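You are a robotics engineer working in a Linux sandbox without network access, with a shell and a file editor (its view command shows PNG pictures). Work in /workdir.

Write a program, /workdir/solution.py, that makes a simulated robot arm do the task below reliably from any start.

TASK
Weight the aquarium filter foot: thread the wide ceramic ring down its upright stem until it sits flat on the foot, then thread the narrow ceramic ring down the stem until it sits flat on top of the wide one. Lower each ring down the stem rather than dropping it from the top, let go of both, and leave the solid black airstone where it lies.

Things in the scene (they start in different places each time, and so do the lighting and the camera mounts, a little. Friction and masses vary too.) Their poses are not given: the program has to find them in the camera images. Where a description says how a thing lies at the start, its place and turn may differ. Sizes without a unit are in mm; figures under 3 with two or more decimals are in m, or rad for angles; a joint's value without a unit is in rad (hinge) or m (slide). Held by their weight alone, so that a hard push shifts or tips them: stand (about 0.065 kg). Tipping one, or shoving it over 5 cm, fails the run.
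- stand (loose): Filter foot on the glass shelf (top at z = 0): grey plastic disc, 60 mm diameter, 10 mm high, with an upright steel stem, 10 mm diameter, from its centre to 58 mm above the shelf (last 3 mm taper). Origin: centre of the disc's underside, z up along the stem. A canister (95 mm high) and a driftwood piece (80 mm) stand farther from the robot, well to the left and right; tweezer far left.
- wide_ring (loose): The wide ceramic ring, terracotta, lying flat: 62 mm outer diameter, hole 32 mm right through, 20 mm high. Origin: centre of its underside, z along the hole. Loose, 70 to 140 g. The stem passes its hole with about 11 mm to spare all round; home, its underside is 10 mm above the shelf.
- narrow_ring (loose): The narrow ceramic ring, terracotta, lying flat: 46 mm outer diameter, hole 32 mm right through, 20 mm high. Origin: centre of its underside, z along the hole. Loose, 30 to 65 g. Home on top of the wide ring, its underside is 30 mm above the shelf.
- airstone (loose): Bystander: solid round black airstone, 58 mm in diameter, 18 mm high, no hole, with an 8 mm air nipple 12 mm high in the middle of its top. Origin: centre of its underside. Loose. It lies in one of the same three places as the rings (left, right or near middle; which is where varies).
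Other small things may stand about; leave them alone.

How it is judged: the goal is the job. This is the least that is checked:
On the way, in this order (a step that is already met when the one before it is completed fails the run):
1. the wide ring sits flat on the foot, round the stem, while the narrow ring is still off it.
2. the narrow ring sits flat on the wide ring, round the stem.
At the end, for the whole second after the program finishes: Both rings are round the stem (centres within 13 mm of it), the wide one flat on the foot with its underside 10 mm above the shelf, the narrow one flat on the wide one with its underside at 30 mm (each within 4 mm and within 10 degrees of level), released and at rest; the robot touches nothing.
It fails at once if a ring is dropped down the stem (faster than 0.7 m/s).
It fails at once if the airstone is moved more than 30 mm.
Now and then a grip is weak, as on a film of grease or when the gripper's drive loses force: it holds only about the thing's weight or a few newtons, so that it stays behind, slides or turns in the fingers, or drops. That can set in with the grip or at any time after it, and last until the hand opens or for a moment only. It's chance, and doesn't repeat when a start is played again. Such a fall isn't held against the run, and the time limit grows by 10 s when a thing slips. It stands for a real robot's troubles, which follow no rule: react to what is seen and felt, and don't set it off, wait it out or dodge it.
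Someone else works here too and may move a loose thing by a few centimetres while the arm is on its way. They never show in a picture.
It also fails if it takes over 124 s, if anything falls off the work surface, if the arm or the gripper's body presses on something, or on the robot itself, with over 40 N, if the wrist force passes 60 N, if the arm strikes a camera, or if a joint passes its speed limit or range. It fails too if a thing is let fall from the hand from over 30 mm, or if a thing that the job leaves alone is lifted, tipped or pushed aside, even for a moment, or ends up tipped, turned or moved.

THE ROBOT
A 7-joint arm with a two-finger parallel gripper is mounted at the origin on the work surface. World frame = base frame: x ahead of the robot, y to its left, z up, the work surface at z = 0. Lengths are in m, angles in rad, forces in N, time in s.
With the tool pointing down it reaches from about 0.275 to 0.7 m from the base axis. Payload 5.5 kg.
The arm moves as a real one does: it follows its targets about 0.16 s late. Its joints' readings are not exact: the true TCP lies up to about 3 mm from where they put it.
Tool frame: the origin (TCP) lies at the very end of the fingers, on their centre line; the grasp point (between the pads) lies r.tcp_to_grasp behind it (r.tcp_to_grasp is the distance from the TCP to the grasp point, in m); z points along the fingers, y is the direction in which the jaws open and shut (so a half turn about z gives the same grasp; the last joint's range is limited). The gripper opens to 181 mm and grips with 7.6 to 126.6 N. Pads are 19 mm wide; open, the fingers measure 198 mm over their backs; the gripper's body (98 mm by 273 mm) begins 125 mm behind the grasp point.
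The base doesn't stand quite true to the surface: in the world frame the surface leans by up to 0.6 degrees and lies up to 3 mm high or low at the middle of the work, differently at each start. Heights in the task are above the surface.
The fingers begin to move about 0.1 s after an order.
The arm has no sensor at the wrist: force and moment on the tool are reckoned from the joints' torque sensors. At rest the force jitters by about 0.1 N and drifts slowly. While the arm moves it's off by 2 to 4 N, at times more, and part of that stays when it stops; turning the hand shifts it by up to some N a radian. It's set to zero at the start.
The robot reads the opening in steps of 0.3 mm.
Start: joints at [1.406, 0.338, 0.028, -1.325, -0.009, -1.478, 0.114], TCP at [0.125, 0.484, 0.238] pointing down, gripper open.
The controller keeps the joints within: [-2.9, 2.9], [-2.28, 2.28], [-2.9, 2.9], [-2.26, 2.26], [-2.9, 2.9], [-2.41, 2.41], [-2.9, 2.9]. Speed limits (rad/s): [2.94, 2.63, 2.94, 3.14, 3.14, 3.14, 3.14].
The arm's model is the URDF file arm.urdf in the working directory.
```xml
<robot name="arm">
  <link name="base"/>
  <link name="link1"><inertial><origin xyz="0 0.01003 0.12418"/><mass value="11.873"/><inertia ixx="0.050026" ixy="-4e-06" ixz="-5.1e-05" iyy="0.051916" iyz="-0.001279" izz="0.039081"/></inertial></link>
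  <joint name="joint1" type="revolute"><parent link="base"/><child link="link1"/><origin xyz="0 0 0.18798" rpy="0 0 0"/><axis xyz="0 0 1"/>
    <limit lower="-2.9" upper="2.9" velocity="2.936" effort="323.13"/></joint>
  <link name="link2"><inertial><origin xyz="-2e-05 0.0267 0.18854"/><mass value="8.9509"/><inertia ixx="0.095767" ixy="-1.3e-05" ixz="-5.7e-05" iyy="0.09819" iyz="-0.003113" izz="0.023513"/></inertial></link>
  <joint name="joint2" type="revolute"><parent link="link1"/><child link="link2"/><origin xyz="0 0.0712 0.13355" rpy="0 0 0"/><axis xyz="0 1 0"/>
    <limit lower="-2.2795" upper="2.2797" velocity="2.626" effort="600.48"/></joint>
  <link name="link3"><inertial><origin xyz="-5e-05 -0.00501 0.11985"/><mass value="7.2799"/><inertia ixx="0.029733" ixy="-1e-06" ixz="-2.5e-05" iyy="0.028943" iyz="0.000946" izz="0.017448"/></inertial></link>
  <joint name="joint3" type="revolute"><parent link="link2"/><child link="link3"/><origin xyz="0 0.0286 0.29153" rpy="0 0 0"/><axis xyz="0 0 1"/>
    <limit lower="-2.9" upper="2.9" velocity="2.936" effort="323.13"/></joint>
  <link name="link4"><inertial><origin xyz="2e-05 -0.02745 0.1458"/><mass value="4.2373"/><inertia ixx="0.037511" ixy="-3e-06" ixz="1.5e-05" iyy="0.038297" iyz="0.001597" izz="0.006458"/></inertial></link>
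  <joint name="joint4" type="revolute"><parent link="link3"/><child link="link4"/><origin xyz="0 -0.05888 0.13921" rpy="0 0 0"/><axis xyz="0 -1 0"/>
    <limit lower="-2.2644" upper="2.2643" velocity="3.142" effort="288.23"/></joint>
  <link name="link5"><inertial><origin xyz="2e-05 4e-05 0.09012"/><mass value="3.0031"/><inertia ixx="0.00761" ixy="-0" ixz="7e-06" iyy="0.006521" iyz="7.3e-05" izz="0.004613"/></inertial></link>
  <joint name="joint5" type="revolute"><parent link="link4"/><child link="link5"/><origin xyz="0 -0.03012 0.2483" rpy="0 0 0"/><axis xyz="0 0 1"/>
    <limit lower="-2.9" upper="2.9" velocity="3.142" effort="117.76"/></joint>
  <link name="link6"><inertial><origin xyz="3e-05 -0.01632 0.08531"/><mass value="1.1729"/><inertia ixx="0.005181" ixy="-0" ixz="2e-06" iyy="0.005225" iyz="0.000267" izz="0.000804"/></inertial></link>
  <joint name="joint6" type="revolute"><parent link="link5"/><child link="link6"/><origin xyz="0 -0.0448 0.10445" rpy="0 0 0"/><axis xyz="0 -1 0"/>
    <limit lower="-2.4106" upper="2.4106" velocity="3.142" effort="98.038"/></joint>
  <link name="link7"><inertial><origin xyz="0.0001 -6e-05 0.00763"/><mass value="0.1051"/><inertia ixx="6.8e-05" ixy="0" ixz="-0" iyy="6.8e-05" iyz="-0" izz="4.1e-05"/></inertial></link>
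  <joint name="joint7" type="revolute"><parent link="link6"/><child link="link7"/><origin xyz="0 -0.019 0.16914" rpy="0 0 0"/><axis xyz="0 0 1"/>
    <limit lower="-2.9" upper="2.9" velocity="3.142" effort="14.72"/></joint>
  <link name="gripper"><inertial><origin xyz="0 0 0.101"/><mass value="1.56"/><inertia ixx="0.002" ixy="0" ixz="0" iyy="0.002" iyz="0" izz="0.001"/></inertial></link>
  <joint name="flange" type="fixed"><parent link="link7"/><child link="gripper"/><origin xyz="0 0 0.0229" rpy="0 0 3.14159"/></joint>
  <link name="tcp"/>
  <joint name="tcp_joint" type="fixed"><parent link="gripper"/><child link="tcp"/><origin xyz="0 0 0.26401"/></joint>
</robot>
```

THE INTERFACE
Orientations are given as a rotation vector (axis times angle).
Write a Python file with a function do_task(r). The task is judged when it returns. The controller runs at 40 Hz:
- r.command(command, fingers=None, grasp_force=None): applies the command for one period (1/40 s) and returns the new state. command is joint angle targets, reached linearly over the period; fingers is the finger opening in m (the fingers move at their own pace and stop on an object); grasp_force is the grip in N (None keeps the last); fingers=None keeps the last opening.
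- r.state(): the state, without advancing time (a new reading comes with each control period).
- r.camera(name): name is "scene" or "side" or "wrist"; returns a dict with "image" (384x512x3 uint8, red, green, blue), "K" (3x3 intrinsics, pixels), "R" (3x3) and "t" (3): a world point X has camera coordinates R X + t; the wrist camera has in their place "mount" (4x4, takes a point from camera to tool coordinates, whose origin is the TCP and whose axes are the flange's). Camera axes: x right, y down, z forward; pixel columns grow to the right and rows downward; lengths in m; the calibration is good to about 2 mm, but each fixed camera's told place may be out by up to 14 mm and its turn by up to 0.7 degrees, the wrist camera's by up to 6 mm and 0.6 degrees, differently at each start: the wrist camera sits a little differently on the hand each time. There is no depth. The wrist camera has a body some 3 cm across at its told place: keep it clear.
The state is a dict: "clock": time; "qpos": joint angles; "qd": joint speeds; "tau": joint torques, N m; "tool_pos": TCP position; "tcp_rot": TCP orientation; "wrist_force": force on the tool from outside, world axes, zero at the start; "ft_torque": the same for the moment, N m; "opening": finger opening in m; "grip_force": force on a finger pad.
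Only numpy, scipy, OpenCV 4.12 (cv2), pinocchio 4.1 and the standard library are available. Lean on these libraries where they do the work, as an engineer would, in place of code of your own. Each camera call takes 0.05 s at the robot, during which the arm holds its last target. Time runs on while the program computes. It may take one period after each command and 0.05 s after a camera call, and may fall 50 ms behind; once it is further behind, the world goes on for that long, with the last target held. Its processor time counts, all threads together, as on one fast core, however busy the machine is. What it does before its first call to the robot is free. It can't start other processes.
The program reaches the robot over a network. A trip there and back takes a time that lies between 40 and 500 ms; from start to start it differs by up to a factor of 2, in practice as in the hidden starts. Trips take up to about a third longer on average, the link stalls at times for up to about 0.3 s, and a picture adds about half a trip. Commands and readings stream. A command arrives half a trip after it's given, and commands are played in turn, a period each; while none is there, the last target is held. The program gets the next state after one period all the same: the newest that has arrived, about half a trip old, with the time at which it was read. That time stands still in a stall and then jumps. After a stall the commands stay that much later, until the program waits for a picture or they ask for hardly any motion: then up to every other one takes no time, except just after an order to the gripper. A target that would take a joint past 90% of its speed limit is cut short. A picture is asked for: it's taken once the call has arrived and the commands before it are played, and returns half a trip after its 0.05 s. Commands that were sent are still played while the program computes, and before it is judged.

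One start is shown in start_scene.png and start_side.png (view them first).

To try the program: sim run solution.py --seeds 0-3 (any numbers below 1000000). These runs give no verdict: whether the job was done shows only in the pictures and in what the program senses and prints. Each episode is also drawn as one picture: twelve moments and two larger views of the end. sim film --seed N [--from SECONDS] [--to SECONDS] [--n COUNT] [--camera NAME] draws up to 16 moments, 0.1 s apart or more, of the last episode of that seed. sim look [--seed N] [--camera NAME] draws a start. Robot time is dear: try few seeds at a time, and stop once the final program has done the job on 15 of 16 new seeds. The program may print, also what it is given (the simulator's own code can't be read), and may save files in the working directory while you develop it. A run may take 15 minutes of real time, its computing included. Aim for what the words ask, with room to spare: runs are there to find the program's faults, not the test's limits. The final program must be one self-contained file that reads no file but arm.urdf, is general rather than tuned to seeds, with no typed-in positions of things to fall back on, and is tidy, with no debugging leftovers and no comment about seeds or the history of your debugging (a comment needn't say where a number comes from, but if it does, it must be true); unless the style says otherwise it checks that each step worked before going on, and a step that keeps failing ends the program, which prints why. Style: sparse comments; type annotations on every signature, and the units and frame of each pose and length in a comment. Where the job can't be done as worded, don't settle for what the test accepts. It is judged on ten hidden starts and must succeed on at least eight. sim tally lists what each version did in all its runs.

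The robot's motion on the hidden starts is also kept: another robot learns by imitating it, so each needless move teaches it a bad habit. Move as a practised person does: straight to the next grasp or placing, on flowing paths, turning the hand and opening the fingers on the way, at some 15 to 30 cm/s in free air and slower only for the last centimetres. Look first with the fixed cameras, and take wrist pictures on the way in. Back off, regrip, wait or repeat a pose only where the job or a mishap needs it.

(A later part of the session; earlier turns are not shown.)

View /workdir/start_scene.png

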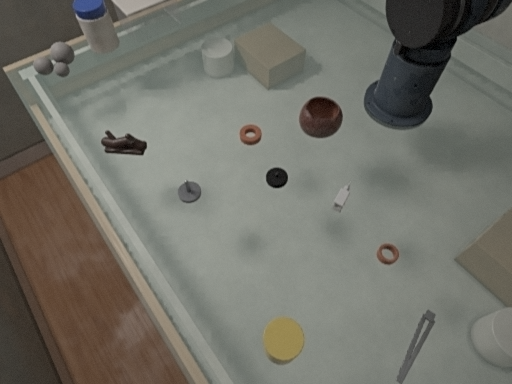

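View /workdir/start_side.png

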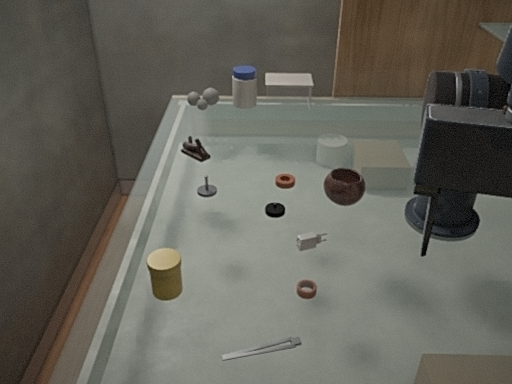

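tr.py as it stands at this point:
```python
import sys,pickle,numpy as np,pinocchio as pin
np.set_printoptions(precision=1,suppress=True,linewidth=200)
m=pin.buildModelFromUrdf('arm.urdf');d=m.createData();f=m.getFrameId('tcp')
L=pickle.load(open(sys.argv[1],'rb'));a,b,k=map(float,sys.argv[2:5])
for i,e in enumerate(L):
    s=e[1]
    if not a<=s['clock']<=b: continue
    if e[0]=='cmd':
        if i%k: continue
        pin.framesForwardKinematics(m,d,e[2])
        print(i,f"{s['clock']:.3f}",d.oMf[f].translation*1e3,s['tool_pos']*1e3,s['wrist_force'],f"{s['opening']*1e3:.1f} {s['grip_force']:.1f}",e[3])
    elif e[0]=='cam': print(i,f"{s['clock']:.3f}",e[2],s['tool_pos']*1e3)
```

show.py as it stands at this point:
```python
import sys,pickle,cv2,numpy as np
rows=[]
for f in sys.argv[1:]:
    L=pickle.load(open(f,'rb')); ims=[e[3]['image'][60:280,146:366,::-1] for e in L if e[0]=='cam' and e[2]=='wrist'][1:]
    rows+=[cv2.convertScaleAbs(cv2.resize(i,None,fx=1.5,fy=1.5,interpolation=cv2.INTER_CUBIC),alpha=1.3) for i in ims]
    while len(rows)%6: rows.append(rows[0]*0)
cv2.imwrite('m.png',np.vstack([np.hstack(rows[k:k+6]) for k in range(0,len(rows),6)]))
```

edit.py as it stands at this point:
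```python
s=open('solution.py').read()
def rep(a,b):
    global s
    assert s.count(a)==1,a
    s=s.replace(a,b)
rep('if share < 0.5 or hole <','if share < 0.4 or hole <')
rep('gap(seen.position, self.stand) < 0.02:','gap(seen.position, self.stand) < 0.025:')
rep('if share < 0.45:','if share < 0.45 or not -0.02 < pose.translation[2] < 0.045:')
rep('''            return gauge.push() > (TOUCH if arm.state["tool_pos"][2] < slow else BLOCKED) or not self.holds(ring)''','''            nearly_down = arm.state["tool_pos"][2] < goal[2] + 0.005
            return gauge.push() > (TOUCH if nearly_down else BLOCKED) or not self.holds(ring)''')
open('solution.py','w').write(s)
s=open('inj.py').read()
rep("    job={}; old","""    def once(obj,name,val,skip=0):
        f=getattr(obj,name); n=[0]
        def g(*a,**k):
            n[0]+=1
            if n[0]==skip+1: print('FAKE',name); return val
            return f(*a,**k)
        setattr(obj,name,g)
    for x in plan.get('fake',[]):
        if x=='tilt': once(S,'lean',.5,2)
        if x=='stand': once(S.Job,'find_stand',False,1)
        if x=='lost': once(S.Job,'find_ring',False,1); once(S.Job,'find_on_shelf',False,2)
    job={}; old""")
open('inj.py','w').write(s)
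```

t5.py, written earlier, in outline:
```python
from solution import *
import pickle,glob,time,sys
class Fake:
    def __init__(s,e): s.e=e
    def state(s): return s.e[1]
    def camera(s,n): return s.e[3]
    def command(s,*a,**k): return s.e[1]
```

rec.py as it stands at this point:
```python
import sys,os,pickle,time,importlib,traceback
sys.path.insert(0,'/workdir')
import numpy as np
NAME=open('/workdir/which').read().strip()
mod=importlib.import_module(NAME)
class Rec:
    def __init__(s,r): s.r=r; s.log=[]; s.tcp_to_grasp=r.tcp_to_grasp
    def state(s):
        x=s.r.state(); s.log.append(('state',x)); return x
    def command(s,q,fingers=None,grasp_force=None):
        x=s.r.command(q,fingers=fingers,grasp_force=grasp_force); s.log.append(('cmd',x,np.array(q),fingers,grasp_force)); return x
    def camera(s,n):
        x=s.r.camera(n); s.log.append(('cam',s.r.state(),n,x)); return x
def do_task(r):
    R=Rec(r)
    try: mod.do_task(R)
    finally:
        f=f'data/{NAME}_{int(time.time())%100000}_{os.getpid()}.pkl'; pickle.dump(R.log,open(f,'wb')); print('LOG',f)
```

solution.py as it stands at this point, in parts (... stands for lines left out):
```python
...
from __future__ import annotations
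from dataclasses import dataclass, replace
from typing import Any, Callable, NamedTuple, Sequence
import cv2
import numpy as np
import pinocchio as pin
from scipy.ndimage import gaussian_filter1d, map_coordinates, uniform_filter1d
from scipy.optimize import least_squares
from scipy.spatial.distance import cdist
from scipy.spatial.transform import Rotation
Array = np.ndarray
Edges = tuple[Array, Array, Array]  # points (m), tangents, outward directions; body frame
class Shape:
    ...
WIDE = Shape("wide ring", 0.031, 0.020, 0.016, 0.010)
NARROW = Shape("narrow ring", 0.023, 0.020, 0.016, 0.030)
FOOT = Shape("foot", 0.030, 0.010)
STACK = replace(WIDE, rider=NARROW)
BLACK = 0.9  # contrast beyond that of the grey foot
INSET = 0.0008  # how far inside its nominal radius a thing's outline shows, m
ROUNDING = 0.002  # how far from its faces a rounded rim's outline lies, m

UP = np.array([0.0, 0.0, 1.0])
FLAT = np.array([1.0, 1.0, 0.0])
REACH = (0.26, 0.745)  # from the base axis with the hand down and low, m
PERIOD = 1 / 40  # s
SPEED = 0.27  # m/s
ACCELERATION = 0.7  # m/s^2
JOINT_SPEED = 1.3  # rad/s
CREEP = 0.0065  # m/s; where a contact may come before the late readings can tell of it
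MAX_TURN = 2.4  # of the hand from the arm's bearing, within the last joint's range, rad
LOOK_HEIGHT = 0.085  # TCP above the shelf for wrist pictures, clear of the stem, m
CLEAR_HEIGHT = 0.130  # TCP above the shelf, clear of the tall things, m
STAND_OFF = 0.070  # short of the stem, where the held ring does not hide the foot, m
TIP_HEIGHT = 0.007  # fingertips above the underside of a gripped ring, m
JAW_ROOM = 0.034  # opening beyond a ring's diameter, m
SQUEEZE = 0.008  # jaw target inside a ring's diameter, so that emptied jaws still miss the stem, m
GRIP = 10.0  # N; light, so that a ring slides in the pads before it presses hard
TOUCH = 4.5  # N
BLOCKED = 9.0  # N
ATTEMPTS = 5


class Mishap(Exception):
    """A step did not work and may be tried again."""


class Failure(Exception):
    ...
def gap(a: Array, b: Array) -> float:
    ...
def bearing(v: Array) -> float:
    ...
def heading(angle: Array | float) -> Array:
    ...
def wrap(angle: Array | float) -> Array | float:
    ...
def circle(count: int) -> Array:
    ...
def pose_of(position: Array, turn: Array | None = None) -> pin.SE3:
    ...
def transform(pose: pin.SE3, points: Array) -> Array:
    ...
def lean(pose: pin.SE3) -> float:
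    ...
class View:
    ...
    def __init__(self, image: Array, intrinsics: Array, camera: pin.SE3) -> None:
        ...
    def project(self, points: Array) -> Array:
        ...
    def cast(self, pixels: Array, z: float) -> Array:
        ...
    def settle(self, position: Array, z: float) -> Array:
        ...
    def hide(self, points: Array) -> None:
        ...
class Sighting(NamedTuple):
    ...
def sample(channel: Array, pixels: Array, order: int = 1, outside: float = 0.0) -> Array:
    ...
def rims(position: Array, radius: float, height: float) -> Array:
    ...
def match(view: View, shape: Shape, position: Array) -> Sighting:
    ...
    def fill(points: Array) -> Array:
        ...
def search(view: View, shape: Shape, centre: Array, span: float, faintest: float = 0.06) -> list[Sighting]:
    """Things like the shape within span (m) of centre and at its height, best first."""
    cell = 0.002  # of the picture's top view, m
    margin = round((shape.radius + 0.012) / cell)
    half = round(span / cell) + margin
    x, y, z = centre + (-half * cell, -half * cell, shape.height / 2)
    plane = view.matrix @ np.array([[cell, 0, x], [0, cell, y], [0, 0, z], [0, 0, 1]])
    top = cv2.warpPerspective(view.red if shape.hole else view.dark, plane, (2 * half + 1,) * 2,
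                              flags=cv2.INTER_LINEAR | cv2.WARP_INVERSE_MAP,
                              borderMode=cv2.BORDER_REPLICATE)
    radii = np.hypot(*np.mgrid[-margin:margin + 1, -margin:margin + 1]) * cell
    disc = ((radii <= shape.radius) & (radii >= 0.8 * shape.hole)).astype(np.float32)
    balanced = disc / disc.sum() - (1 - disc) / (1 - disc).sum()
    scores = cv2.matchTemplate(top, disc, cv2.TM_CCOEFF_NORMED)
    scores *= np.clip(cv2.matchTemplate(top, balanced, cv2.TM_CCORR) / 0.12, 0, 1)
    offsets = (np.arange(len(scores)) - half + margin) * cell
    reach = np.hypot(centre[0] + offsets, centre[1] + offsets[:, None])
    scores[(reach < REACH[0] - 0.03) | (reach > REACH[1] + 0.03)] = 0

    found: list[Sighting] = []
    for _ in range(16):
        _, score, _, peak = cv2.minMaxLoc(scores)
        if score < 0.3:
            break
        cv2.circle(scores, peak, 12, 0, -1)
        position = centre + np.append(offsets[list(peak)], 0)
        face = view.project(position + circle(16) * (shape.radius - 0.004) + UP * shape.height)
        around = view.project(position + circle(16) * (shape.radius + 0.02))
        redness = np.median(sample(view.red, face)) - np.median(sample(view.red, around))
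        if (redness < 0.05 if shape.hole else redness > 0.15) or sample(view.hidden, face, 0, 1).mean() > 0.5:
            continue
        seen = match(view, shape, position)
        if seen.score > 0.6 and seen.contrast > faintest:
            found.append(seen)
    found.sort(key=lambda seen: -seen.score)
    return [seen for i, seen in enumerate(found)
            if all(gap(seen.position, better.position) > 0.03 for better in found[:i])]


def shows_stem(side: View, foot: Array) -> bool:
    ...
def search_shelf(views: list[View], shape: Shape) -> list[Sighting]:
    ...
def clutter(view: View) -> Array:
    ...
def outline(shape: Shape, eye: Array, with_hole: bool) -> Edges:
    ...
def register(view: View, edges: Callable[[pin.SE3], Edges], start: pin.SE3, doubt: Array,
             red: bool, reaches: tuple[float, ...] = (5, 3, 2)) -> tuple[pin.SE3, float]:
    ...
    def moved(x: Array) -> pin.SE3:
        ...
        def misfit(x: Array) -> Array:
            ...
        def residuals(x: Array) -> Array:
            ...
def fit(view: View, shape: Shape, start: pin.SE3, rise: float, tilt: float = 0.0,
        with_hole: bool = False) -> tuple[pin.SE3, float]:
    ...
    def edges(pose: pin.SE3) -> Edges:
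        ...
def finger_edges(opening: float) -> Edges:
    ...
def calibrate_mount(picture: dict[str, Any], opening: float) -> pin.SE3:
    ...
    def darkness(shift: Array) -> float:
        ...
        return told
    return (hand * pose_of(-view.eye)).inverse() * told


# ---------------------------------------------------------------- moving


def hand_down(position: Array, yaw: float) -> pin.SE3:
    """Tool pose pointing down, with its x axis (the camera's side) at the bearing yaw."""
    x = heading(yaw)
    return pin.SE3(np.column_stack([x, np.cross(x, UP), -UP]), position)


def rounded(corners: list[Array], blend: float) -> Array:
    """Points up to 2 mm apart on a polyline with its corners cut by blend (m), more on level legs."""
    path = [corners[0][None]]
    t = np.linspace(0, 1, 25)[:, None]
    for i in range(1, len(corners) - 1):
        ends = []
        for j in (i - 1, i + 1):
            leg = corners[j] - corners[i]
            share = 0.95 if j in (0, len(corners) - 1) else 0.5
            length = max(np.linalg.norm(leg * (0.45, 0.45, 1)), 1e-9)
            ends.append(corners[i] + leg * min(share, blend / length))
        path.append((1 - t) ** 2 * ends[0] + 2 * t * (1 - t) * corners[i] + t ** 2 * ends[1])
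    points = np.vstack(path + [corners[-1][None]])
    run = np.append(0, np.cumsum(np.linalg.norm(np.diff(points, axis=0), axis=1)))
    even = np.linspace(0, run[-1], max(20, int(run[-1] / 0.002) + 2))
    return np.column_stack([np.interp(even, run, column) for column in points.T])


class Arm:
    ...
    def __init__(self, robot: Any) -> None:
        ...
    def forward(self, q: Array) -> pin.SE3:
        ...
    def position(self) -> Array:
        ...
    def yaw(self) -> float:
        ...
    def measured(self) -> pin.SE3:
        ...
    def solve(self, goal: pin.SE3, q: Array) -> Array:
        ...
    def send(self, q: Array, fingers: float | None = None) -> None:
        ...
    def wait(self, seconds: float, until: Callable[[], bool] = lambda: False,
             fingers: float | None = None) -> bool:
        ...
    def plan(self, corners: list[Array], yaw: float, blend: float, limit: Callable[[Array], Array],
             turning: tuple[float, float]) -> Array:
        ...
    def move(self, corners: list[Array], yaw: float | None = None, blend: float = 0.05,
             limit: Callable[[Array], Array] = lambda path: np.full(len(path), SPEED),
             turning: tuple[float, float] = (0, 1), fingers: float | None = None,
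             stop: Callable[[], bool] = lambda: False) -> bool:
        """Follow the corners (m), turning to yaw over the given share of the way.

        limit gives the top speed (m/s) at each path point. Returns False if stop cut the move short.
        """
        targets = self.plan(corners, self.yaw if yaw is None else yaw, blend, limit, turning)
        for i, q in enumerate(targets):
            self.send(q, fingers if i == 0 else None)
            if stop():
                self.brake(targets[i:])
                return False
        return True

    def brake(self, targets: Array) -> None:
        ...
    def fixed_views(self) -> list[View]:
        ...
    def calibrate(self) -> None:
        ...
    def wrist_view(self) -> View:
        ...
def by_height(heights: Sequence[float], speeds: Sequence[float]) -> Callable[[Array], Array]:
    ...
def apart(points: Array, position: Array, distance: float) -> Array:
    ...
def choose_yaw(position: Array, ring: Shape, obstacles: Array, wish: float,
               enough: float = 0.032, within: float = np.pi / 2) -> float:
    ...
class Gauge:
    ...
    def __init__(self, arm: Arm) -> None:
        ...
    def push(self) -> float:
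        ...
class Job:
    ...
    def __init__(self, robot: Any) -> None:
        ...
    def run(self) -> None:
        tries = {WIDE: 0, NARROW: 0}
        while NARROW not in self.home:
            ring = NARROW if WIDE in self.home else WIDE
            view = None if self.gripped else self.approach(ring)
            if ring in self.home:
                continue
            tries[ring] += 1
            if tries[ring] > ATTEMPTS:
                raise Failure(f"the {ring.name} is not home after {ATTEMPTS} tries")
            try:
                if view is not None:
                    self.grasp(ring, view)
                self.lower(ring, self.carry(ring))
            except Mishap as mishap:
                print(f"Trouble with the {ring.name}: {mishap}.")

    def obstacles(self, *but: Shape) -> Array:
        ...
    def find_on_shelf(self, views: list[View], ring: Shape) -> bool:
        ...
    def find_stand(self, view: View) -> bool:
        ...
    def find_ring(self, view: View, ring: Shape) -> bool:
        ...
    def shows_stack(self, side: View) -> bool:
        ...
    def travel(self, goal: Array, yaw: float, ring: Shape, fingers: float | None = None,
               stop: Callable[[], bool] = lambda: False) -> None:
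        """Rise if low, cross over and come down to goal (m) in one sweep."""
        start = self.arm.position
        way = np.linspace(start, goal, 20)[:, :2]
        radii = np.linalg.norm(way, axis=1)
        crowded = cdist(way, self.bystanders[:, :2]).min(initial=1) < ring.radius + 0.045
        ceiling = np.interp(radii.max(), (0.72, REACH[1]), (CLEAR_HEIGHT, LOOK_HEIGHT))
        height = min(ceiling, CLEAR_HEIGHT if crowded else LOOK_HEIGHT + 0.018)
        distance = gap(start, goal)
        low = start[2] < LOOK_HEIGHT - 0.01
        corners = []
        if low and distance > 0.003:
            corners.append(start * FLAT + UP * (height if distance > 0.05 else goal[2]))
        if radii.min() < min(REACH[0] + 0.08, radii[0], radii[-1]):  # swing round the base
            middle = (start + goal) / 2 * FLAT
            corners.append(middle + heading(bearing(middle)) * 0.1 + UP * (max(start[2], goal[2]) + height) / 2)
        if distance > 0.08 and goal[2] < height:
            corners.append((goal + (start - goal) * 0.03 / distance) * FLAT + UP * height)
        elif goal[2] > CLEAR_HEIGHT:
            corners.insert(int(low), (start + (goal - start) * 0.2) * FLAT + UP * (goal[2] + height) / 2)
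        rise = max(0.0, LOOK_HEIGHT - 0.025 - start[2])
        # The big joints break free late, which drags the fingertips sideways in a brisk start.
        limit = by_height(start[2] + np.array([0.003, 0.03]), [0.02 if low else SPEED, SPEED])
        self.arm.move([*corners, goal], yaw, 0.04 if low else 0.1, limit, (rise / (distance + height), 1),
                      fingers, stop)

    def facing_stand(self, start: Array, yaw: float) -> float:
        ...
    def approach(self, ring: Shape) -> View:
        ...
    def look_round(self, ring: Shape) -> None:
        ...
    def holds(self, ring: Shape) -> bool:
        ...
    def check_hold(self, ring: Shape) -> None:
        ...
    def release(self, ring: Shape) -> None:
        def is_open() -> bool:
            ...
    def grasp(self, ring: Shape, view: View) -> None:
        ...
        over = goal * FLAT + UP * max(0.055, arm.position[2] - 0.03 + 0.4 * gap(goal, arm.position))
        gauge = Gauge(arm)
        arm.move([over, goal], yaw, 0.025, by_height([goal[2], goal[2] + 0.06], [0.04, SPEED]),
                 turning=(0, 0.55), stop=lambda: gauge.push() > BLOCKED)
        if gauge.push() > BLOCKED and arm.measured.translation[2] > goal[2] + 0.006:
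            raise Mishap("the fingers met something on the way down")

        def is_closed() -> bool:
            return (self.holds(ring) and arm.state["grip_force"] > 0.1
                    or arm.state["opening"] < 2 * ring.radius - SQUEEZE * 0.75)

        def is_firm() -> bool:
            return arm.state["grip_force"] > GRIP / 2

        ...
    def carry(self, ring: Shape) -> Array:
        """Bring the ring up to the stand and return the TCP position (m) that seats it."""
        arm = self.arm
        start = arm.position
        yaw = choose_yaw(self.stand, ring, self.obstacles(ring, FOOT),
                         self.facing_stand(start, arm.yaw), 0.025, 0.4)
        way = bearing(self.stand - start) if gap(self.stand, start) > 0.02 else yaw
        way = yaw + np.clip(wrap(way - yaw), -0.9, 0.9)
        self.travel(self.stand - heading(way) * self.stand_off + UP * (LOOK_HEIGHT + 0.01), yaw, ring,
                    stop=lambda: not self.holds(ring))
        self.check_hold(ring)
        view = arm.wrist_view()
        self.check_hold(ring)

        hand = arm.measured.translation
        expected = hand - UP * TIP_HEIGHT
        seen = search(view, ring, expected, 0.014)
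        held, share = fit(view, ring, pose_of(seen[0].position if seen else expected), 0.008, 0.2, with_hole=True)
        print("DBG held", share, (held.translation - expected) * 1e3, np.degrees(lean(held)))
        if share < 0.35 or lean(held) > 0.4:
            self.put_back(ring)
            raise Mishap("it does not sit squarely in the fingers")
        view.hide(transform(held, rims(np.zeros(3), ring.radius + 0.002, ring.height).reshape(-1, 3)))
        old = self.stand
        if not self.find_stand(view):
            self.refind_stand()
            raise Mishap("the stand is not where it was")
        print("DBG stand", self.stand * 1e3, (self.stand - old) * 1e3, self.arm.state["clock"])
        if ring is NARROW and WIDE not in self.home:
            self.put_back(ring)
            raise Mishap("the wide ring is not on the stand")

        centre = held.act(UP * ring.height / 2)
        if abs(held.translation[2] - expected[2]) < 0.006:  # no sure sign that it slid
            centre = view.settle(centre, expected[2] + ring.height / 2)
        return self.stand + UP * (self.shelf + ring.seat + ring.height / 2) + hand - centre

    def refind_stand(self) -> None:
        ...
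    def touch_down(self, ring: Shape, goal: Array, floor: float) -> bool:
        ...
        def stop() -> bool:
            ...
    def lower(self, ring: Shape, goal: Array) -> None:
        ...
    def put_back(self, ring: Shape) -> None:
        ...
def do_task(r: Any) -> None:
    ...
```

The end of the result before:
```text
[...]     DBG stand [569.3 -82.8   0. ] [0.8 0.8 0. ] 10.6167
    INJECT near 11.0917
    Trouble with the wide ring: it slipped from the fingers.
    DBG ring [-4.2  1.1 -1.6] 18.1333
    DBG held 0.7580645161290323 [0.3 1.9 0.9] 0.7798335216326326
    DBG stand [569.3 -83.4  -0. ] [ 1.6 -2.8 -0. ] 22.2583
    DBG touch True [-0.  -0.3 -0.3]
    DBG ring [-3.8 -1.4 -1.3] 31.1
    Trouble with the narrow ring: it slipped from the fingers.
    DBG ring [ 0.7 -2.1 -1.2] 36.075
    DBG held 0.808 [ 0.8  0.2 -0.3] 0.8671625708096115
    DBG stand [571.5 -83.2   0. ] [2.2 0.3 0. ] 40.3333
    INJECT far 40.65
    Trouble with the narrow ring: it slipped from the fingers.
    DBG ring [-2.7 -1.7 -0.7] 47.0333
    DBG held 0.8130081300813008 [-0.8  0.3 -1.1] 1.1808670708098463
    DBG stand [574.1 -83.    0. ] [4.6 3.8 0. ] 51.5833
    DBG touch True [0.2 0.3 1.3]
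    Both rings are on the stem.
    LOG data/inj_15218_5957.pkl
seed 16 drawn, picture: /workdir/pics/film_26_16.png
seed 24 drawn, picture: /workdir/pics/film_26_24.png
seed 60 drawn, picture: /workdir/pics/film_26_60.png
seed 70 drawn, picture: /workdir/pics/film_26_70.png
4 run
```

```bash
cd /workdir; python3 tr.py data/inj_15216_5956.pkl 18.5 19.9 3; echo; python3 tr.py data/inj_15216_5956.pkl 22.8 24 3; echo; python3 tr.py data/inj_15218_5957.pkl 32.8 34.4 3; python3 show.py data/inj_15207_5955.pkl data/inj_15216_5956.pkl data/inj_15203_5958.pkl data/inj_15218_5957.pkl
```

View /workdir/m.png

```text
636 18.575 [449.5 153.4   6.6] [449.3 154.1   8.3] [-4.7  2.6  0.5] 96.1 0.0 None
639 18.642 [449.5 153.4   6.6] [449.5 154.    7.6] [-4.3  2.6  0.2] 91.2 0.0 None
642 18.717 [449.5 153.4   6.6] [449.8 154.    7.4] [-4.4  2.4  0.5] 77.5 0.0 None
645 18.783 [449.5 153.4   6.6] [449.9 153.9   7.3] [-5.2  0.9  0.7] 63.5 0.1 None
648 18.850 [449.5 153.4   6.7] [449.9 153.9   7.3] [-4.7  2.9  2.4] 62.6 10.0 None
651 18.867 [449.5 153.4   7.1] [449.9 153.9   7.3] [-4.7  2.9  2.6] 62.6 10.0 None
654 18.942 [449.5 153.4   7.8] [450.  153.8   7.3] [-4.8  2.9  3.4] 62.6 10.0 None
657 19.100 [449.5 153.4   8.9] [449.7 153.6   6.7] [-4.2  3.1  1.1] 60.5 2.6 None
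660 19.175 [449.5 153.4  10.7] [449.6 153.5   6.6] [-4.4  3.   0.9] 60.5 2.8 None
663 19.250 [449.5 153.4  14.2] [449.6 153.5   6.6] [-4.2  3.2  0.9] 60.5 2.8 None
666 19.325 [449.5 153.4  20.4] [449.6 153.5   6.6] [-4.2  3.2  0.8] 60.5 2.8 None
669 19.400 [449.5 153.4  30.3] [449.6 153.5   6.6] [-4.3  3.2  0.9] 60.5 2.8 None
672 19.467 [449.6 153.4  43.9] [449.6 153.5   6.6] [-4.2  3.1  0.8] 60.5 2.8 None
675 19.517 [449.7 153.1  59.1] [449.5 153.5   6.6] [-3.   3.4  0.7] 60.5 2.8 None
678 19.592 [450.3 150.6  72.7] [447.4 152.4   6.8] [-3.3  3.8  0.9] 60.5 2.8 None
681 19.692 [452.  143.6  83.6] [444.  150.6   9.7] [-4.3  3.6 -1.2] 60.5 2.8 None
684 19.775 [455.1 131.   92.2] [443.9 150.4  17.3] [-4.5  1.7 -1.8] 60.2 2.5 None
687 19.850 [459.2 114.9  97.8] [446.  151.   28.4] [-3.9  2.2 -1.2] 55.3 0.0 None

792 22.842 [444.2 149.4   6.3] [444.2 150.4   6.8] [-3.2  1.6 -0.3] 65.4 0.0 None
795 22.900 [444.2 149.4   6.3] [444.2 150.4   6.8] [-3.2  1.9  0.3] 60.5 10.0 None
798 22.975 [444.2 149.4   6.6] [444.3 150.3   6.8] [-3.1  1.8  0.5] 60.5 10.0 None
801 23.083 [444.2 149.4   7.3] [444.2 150.2   6.7] [-3.3  1.9  0.4] 60.5 6.1 None
804 23.125 [444.2 149.4   8.2] [444.1 150.1   6.5] [-3.3  1.9  0.2] 60.5 5.0 None
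807 23.233 [444.2 149.4   9.7] [444.1 149.7   6.2] [-2.9  2.2 -0.1] 60.5 4.9 None
810 23.308 [444.2 149.4  12.5] [444.1 149.6   6.2] [-3.4  2.  -0.1] 60.5 4.9 None
813 23.392 [444.2 149.5  17.6] [444.1 149.5   6.2] [-3.5  2.1 -0.1] 60.5 4.9 None
816 23.442 [444.2 149.5  26.2] [444.1 149.5   6.2] [-3.5  2.1 -0. ] 60.5 4.9 None
819 23.517 [444.3 149.5  38.7] [444.1 149.5   6.2] [-3.6  2.1 -0. ] 60.5 4.9 None
822 23.608 [444.3 149.4  53.8] [443.9 149.4   6.2] [-2.1  2.3 -0.2] 60.5 4.9 None
825 23.642 [444.7 147.9  68.3] [443.1 148.9   6.3] [-2.8  1.4 -0.9] 60.5 4.9 None
828 23.708 [446.1 142.7  80.2] [441.2 148.    7. ] [-2.4  1.5 -1.9] 60.5 4.9 None
831 23.833 [449.  132.2  89.5] [439.  146.8  11.7] [-2.4  1.  -3.9] 60.2 4.9 None
834 23.908 [453.2 116.7  96.3] [440.1 147.   19.1] [-2.3  1.2 -2.8] 58.7 0.0 None
837 23.975 [457.4 101.2  99.9] [441.6 147.4  28.7] [-2.   1.9 -2. ] 55.0 0.0 None

996 32.825 [ 440.1 -128.7    5.7] [ 440.4 -129.     6.3] [-2.1 -0.3  1.1] 45.0 10.1 None
999 32.892 [ 440.1 -128.7    5.9] [ 440.4 -128.9    6.3] [-2.7 -1.   3.5] 45.0 10.0 None
1002 32.967 [ 440.1 -128.7    6.5] [ 440.5 -128.8    6.3] [-3.1 -1.   4.3] 45.0 10.0 None
1005 33.042 [ 440.1 -128.7    7.3] [ 440.4 -128.7    6.1] [-2.2 -0.1  1. ] 44.7 3.2 None
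1008 33.067 [ 440.1 -128.7    8.5] [ 440.4 -128.7    6.1] [-2.1 -0.2  0.9] 44.7 3.0 None
1011 33.117 [ 440.1 -128.7   10.8] [ 440.2 -128.7    5.9] [-2.1 -0.1  1. ] 44.7 2.9 None
1014 33.192 [ 440.1 -128.7   15. ] [ 440.1 -128.6    5.7] [-2.  -0.2  0.6] 44.7 2.9 None
1017 33.358 [ 440.1 -128.7   22.4] [ 440.1 -128.6    5.6] [-2.1 -0.   0.6] 44.7 2.9 None
1020 33.433 [ 440.2 -128.7   33.6] [ 440.1 -128.6    5.6] [-2.1  0.1  0.6] 44.7 2.9 None
1023 33.517 [ 440.2 -128.8   48.8] [ 440.1 -128.6    5.6] [-2.1  0.1  0.6] 44.7 2.9 None
1026 33.592 [ 440.3 -128.8   66.6] [ 440.1 -128.6    5.6] [-2.1  0.1  0.7] 44.7 2.9 None
1029 33.633 [ 440.4 -128.7   84. ] [ 440.1 -128.6    5.6] [-2.   0.   0.7] 44.7 2.9 None
1032 33.692 [ 441.9 -128.1   97.8] [ 439.8 -128.6    5.7] [-1.2 -0.2  0.6] 44.7 2.9 None
1035 33.767 [ 446.3 -126.6  107. ] [ 437.4 -128.2    6.1] [-1.7  0.3 -0.1] 44.7 2.9 None
1038 33.850 [ 454.6 -123.7  111.3] [ 436.1 -128.1    7.7] [-0.   1.6 -1.6] 44.7 2.9 None
1041 33.925 [ 466.4 -119.6  110.9] [ 434.8 -127.9   10.3] [-0.   1.7 -2.4] 44.7 2.9 None
1044 34.000 [ 479.3 -115.1  107. ] [ 435.3 -128.2   16.2] [-0.4  1.3 -2.4] 44.4 2.7 None
1047 34.008 [ 490.2 -111.2  102.1] [ 435.4 -128.2   17.1] [-0.   1.7 -2.1] 43.8 0.4 None
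1050 34.042 [ 497.5 -108.6   98.2] [ 436.1 -128.5   21.1] [-2.2  1.8 -0.7] 41.0 0.0 None
1053 34.117 [ 500.6 -107.5   96.5] [ 437.2 -129.    32.6] [-1.9  1.3 -1. ] 38.6 0.0 None
1056 34.192 [ 501.1 -107.3   96.2] [ 437.5 -129.4   47.2] [-0.9  1.  -2.6] 38.0 0.0 None
```

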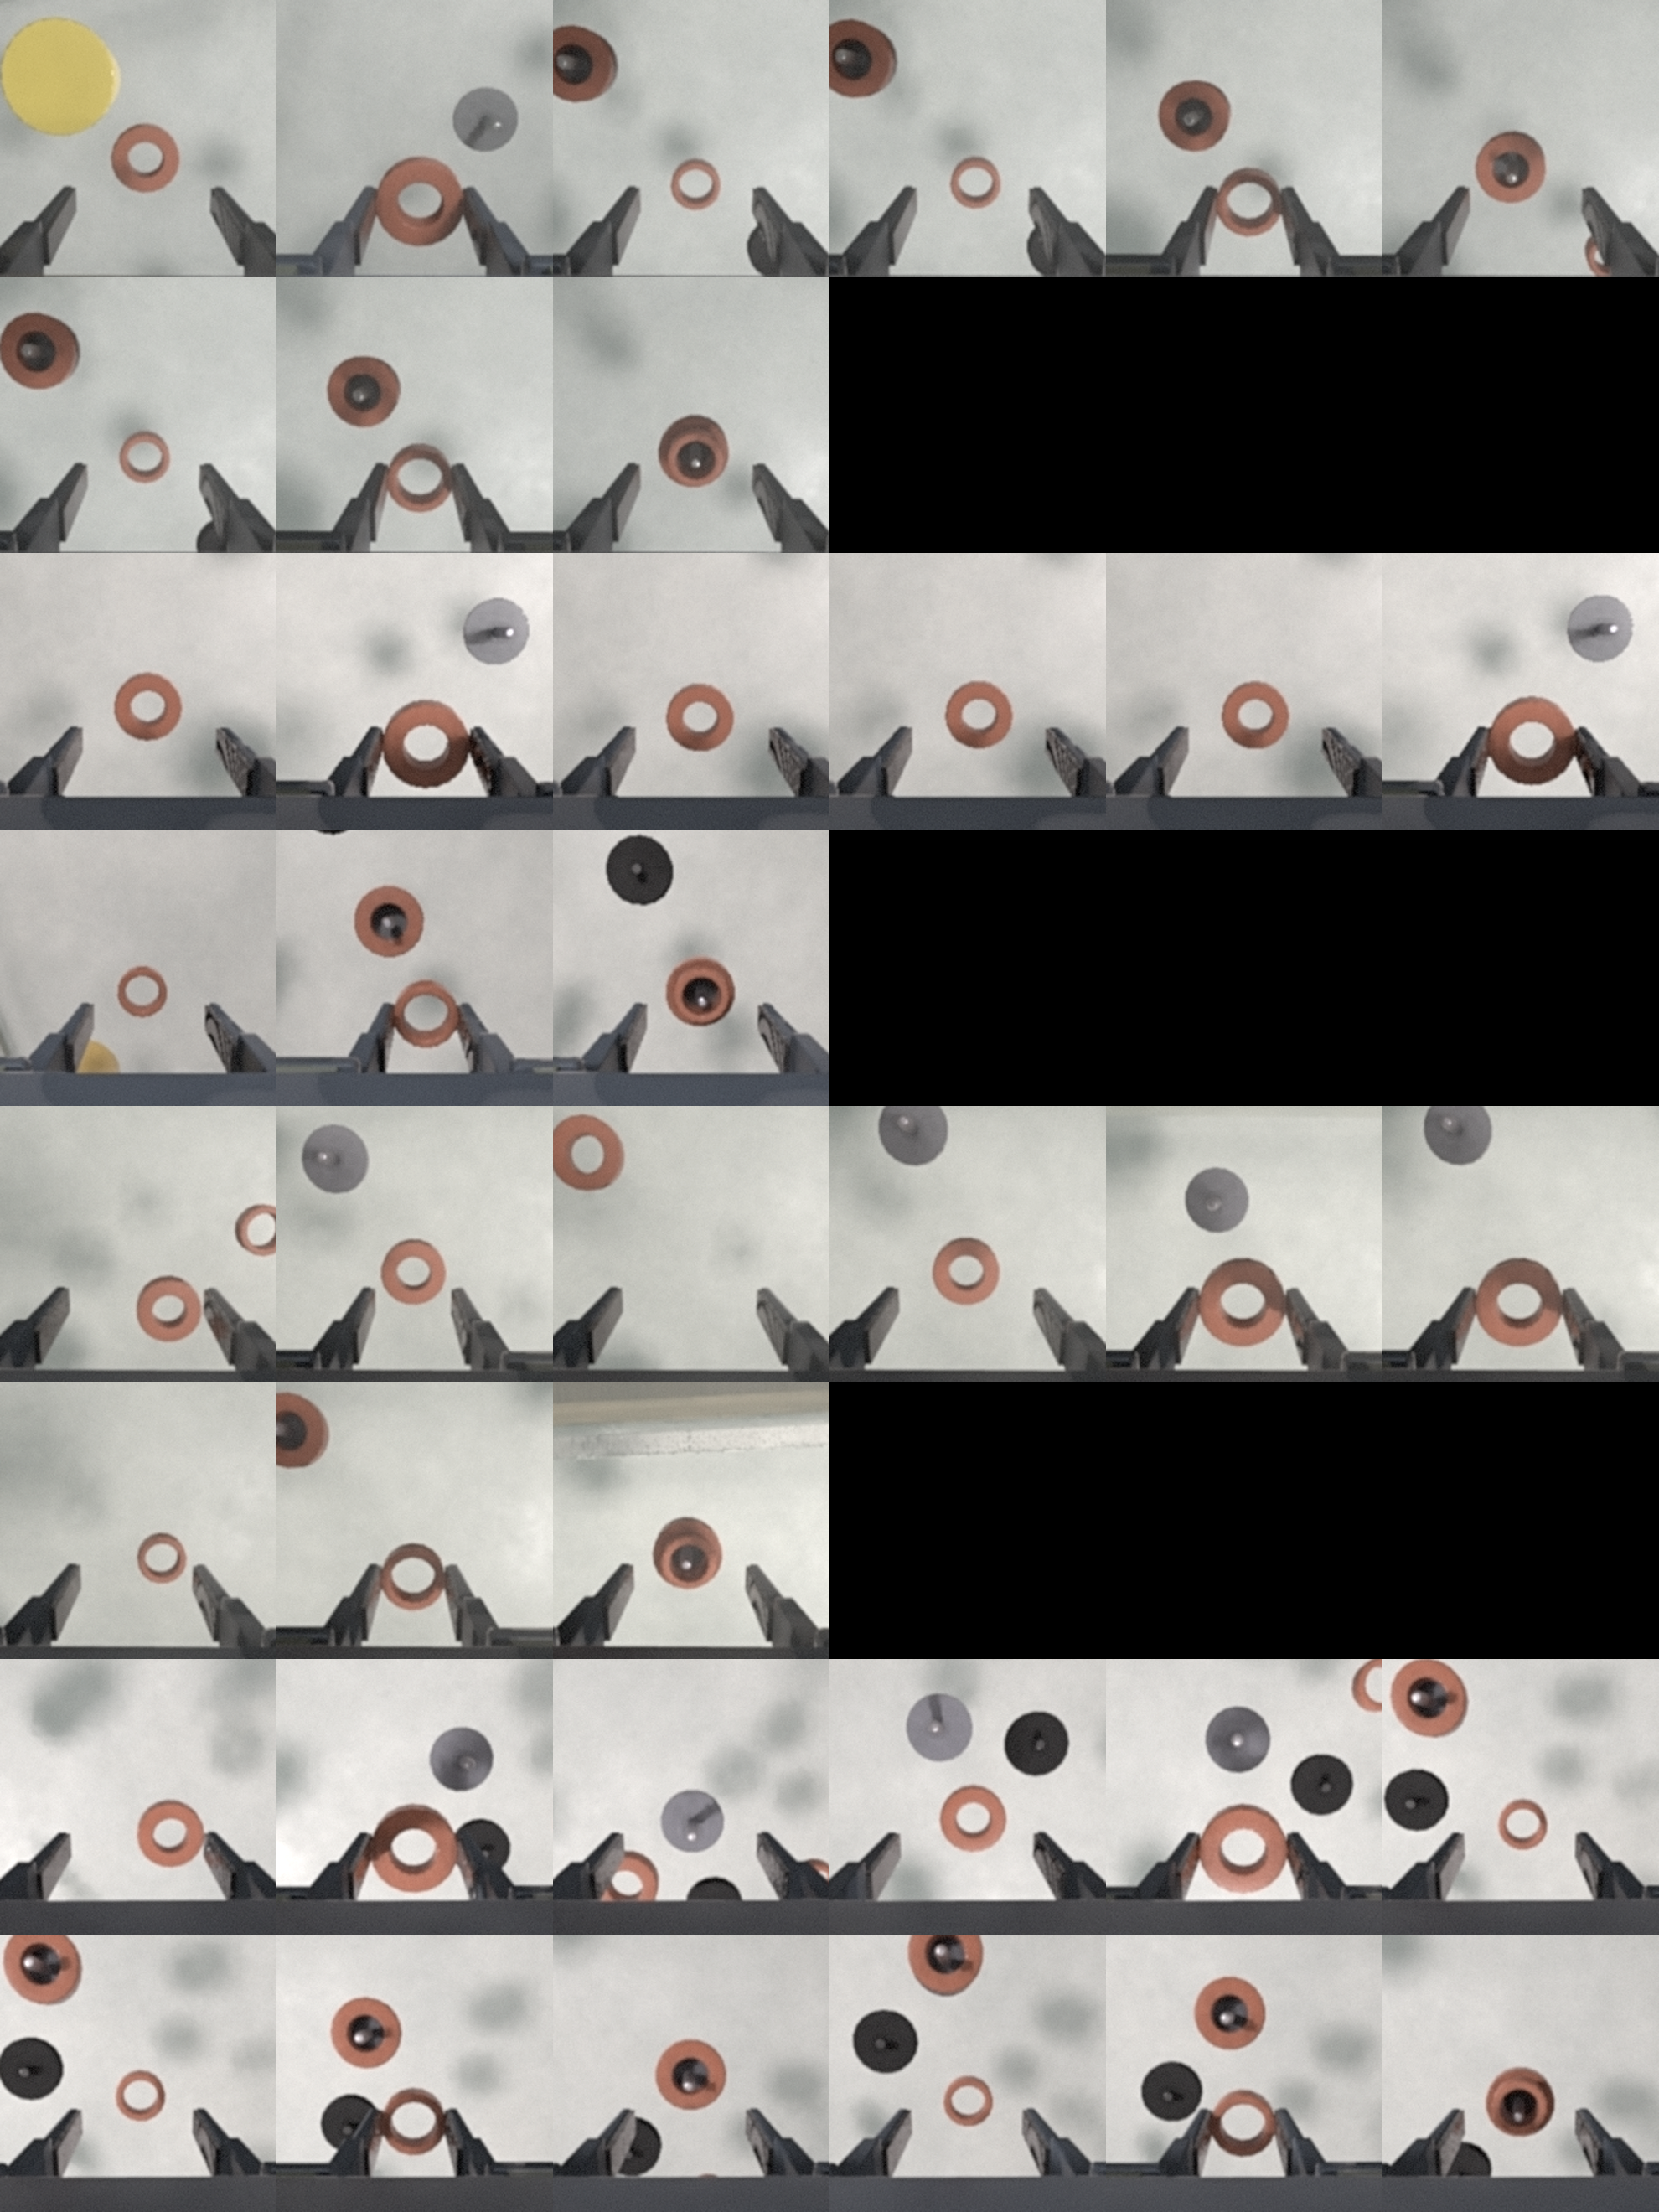

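```bash
cd /workdir; cat > edit.py <<'E'
s=open('solution.py').read()
def rep(a,b):
    global s
    assert s.count(a)==1,a
    s=s.replace(a,b)
def cut(a,b,new):
    global s
    i=s.index(a); j=s.index(b,i); s=s[:i]+new+s[j:]
rep('REACH = (0.26, 0.745)  # from the base axis with the hand down and low, m','REACH = (0.24, 0.80)  # from the base axis, where things are looked for, m')
rep('(reach < REACH[0] - 0.03) | (reach > REACH[1] + 0.03)','(reach < REACH[0]) | (reach > REACH[1])')
rep('min(REACH[0] + 0.08, radii','min(0.34, radii')
rep('ATTEMPTS = 5','ATTEMPTS = 6')
cut('def hand_down','def rounded','''def hand_down(position: Array, yaw: float) -> pin.SE3:
    """Tool pose pointing down, with its x axis (the camera's side) at the bearing yaw.

    Where the arm would be all but straight, the hand leans a little to keep the wrist in reach.
    """
    stretch = np.hypot(np.hypot(*position[:2]), position[2] + 0.135)  # shoulder to wrist, m
    tilt = 0.004 * np.logaddexp(0, (stretch - 0.766) / 0.004) / 0.43
    x = heading(yaw)
    leaning = pin.exp3(np.cross(heading(bearing(position)), UP) * tilt)
    return pin.SE3(leaning @ np.column_stack([x, np.cross(x, UP), -UP]), position)


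''')
cut('        ceiling = ','        distance = gap','''        height = CLEAR_HEIGHT if crowded else LOOK_HEIGHT + 0.018
''')
rep('''               stop: Callable[[], bool] = lambda: False) -> None:
        """Rise if low, cross over and come down to goal (m) in one sweep."""''','''               stop: Callable[[], bool] = lambda: False) -> bool:
        """Rise if low, cross over and come down to goal (m) in one sweep; False if stopped short."""''')
rep('''        self.arm.move([*corners, goal], yaw, 0.04 if low else 0.1, limit, (rise / (distance + height), 1),
                      fingers, stop)''','''        return self.arm.move([*corners, goal], yaw, blend=0.04 if low else 0.1, limit=limit,
                             turning=(rise / (distance + height), 1), fingers=fingers, stop=stop)''')
cut('''
        def is_closed''','        hand = arm.measured.translation','''        self.grip(ring)

    def is_firm(self) -> bool:
        return self.arm.state["grip_force"] > 0.7 * GRIP

    def grip(self, ring: Shape) -> None:
        arm = self.arm

        def is_closed() -> bool:
            return (self.holds(ring) and arm.state["grip_force"] > 1
                    or arm.state["opening"] < 2 * ring.radius - SQUEEZE * 0.75)

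        arm.wait(2.0, is_closed, fingers=2 * ring.radius - SQUEEZE)
        if not self.is_firm():
            arm.wait(0.3, self.is_firm)
        self.gripped = self.holds(ring)
        if not self.gripped:
            self.release(ring)
            raise Mishap("the fingers did not close on it")

    def carry(self, ring: Shape) -> None:
        """Bring the held ring to just short of the stem."""
        arm = self.arm
        start = arm.position
        yaw = choose_yaw(self.stand, ring, self.obstacles(ring, FOOT),
                         self.facing_stand(start, arm.yaw), enough=0.025, within=0.4)
        way = bearing(self.stand - start) if gap(self.stand, start) > 0.02 else yaw
        way = yaw + np.clip(wrap(way - yaw), -0.9, 0.9)
        goal = self.stand - heading(way) * self.stand_off + UP * (LOOK_HEIGHT + 0.01)

        def falters() -> bool:
            barely_lifted = arm.position[2] < self.rings[ring][2] + TIP_HEIGHT + 0.005
            return not self.holds(ring) or (barely_lifted and not self.is_firm())

        for _ in range(3):
            arrived = self.travel(goal, yaw, ring, stop=falters)
            self.check_hold(ring)
            if arrived:
                return
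            print(f"The grip on the {ring.name} is weak: gripping it anew.")
            arm.move([start], limit=by_height([0], [0.03]), fingers=2 * ring.radius + JAW_ROOM)
            self.release(ring)
            self.grip(ring)
        self.release(ring)
        raise Mishap("the grip stays weak")

    def aim(self, ring: Shape) -> Array:
        """See the held ring and the stand together; returns the TCP position (m) that seats the ring."""
        arm = self.arm
        view = arm.wrist_view()
        self.check_hold(ring)
''')
rep('''                self.lower(ring, self.carry(ring))''','''                self.carry(ring)
                self.lower(ring, self.aim(ring))''')
open('solution.py','w').write(s)
E
python3 edit.py; cat > t17.py <<'E'
from t5 import *
L=pickle.load(open('data/solution_14566_15827.pkl','rb'))
for r in(.3,.7,.745,.77,.79):
  for yaw in(0,1.5,-2.2):
    a=Arm(Fake(L[0])); a.move([np.array([.5,.2,.13]),np.array([r,0,.13])],yaw); T=a.plan([np.array([r,0,.01])],yaw,.05,lambda p:np.full(len(p),.2),(0,1))
    print(r,yaw,np.degrees(lean(a.forward(a.q))).round(1),np.degrees(lean(a.forward(T[-1]))).round(1),round(a.q[3],2),round(a.yaw,3),np.abs(np.diff(T,axis=0)).max().round(3)*40)
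E
python3 t17.py; echo solution > which; sim run rec.py --seeds 70,101,102,103
```

```text
seed 70: ran (33.6 s, 0.23 s of it while the program computed)
  peaks (forces smoothed over 0.04 s; joint_speed as a share of its limit): {'wrist_N': 18.47, 'joint_speed': 0.25}; upsets: ['wide_ring was moved 34 mm at 5.4 s']
  printed:
    DBG ring [-40.2 -19.2  -2.1] 6.6333
    DBG held 0.8467741935483871 [-3.4  1.2 -4. ] 0.8432195747163806
    DBG stand [677.   20.5  -0. ] [ -3.  -13.5  -0. ] 11.675
    DBG touch True [0.3 0.2 3.3]
    DBG ring [ -8.3 -21.8  -2.1] 19.9833
    DBG held 0.8211382113821138 [-0.3  0.1 -3.6] 1.1187918538948032
    DBG stand [677.4  21.5   0. ] [0.4 0.9 0. ] 25.1333
    DBG touch True [ 0.  -0.3  3.6]
    Both rings are on the stem.
    LOG data/solution_15312_11933.pkl
seed 101: ran (33.06 s, 0.17 s of it while the program computed)
  peaks (forces smoothed over 0.04 s; joint_speed as a share of its limit): {'wrist_N': 20.99, 'joint_speed': 0.41}
  printed:
    DBG ring [-3.5  2.2 -1.1] 6.5333
    DBG held 0.8617886178861789 [-3.2  1.2 -2. ] 0.6158953648855761
    DBG stand [ 603.1 -115.8   -0. ] [-7.   3.5 -0. ] 10.8333
    DBG touch True [ 0.  -0.3  1.4]
    DBG ring [-6.7  5.1 -0.3] 19.2083
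    DBG held 0.7967479674796748 [-0.2  0.1 -0.3] 1.6035985965879769
    DBG stand [ 602.3 -116.6    0. ] [-0.8 -0.8  0. ] 23.9583
    DBG touch True [0.2 0.1 0. ]
    Both rings are on the stem.
    LOG data/solution_15314_11932.pkl
seed 102: ran (33.25 s, 0.18 s of it while the program computed)
  peaks (forces smoothed over 0.04 s; joint_speed as a share of its limit): {'wrist_N': 22.31, 'joint_speed': 0.41}; upsets: ['wide_ring was moved 26 mm at 5.7 s']
  printed:
    DBG ring [-17.9  -0.2  -1.4] 6.9083
    DBG held 0.8548387096774194 [-0.4  1.  -3.4] 0.2997808800537552
    DBG stand [506.3 -67.   -0. ] [ 2.3  7.5 -0. ] 11.5667
    DBG touch True [ 0.  -0.   1.7]
    DBG ring [ 2.6  8.9 -0.7] 20.2667
    DBG held 0.8145161290322581 [ 1.1 -0.3 -1.4] 1.628469594593034
    DBG stand [507.4 -67.4   0. ] [ 1.2 -0.4  0. ] 24.3333
    DBG touch True [ 0.  -0.1 -0.3]
    Both rings are on the stem.
    LOG data/solution_15313_11939.pkl
seed 103: ran (34.32 s, 0.15 s of it while the program computed)
  peaks (forces smoothed over 0.04 s; joint_speed as a share of its limit): {'wrist_N': 19.63, 'joint_speed': 0.25}; upsets: ['wide_ring was moved 18 mm at 4.5 s']
  printed:
    DBG ring [  3.4 -12.4  -1.1] 5.7
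    DBG held 0.8548387096774194 [-2.2  0.1 -3.1] 0.12302793192519992
    DBG stand [706.2 -35.   -0. ] [ 3.6  1.6 -0. ] 11.1667
    DBG touch True [ 0.1 -0.1  0.9]
    DBG ring [ 0.7 -2.4 -2.3] 20.475
    DBG held 0.8211382113821138 [ 0.4  0.3 -1.8] 0.7789188939387628
    DBG stand [706.4 -35.3   0. ] [ 0.2 -0.3  0. ] 25.5583
    DBG touch True [0.1 0.1 1.5]
    Both rings are on the stem.
    LOG data/solution_15314_11934.pkl
seed 70 drawn, picture: /workdir/pics/film_30_70.png
seed 101 drawn, picture: /workdir/pics/film_30_101.png
seed 102 drawn, picture: /workdir/pics/film_30_102.png
seed 103 drawn, picture: /workdir/pics/film_30_103.png
4 run
Traceback (most recent call last):
  File "/workdir/t17.py", line 5, in <module>
    a=Arm(Fake(L[0])); a.move([np.array([.5,.2,.13]),np.array([r,0,.13])],yaw); T=a.plan([np.array([r,0,.01])],yaw,.05,lambda p:np.full(len(p),.2),(0,1))
                                                                                  ~~~~~~^^^^^^^^^^^^^^^^^^^^^^^^^^^^^^^^^^^^^^^^^^^^^^^^^^^^^^^^^^^^^^^^^
  File "/workdir/solution.py", line 474, in plan
    joints.append(self.solve(hand_down(point, angle), joints[-1]))
                  ~~~~~~~~~~^^^^^^^^^^^^^^^^^^^^^^^^^^^^^^^^^^^^^
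  File "/workdir/solution.py", line 450, in solve
    raise Failure(f"the hand cannot reach {np.round(goal.translation, 3)}")
solution.Failure: the hand cannot reach [0.3 0.  0.1]
```

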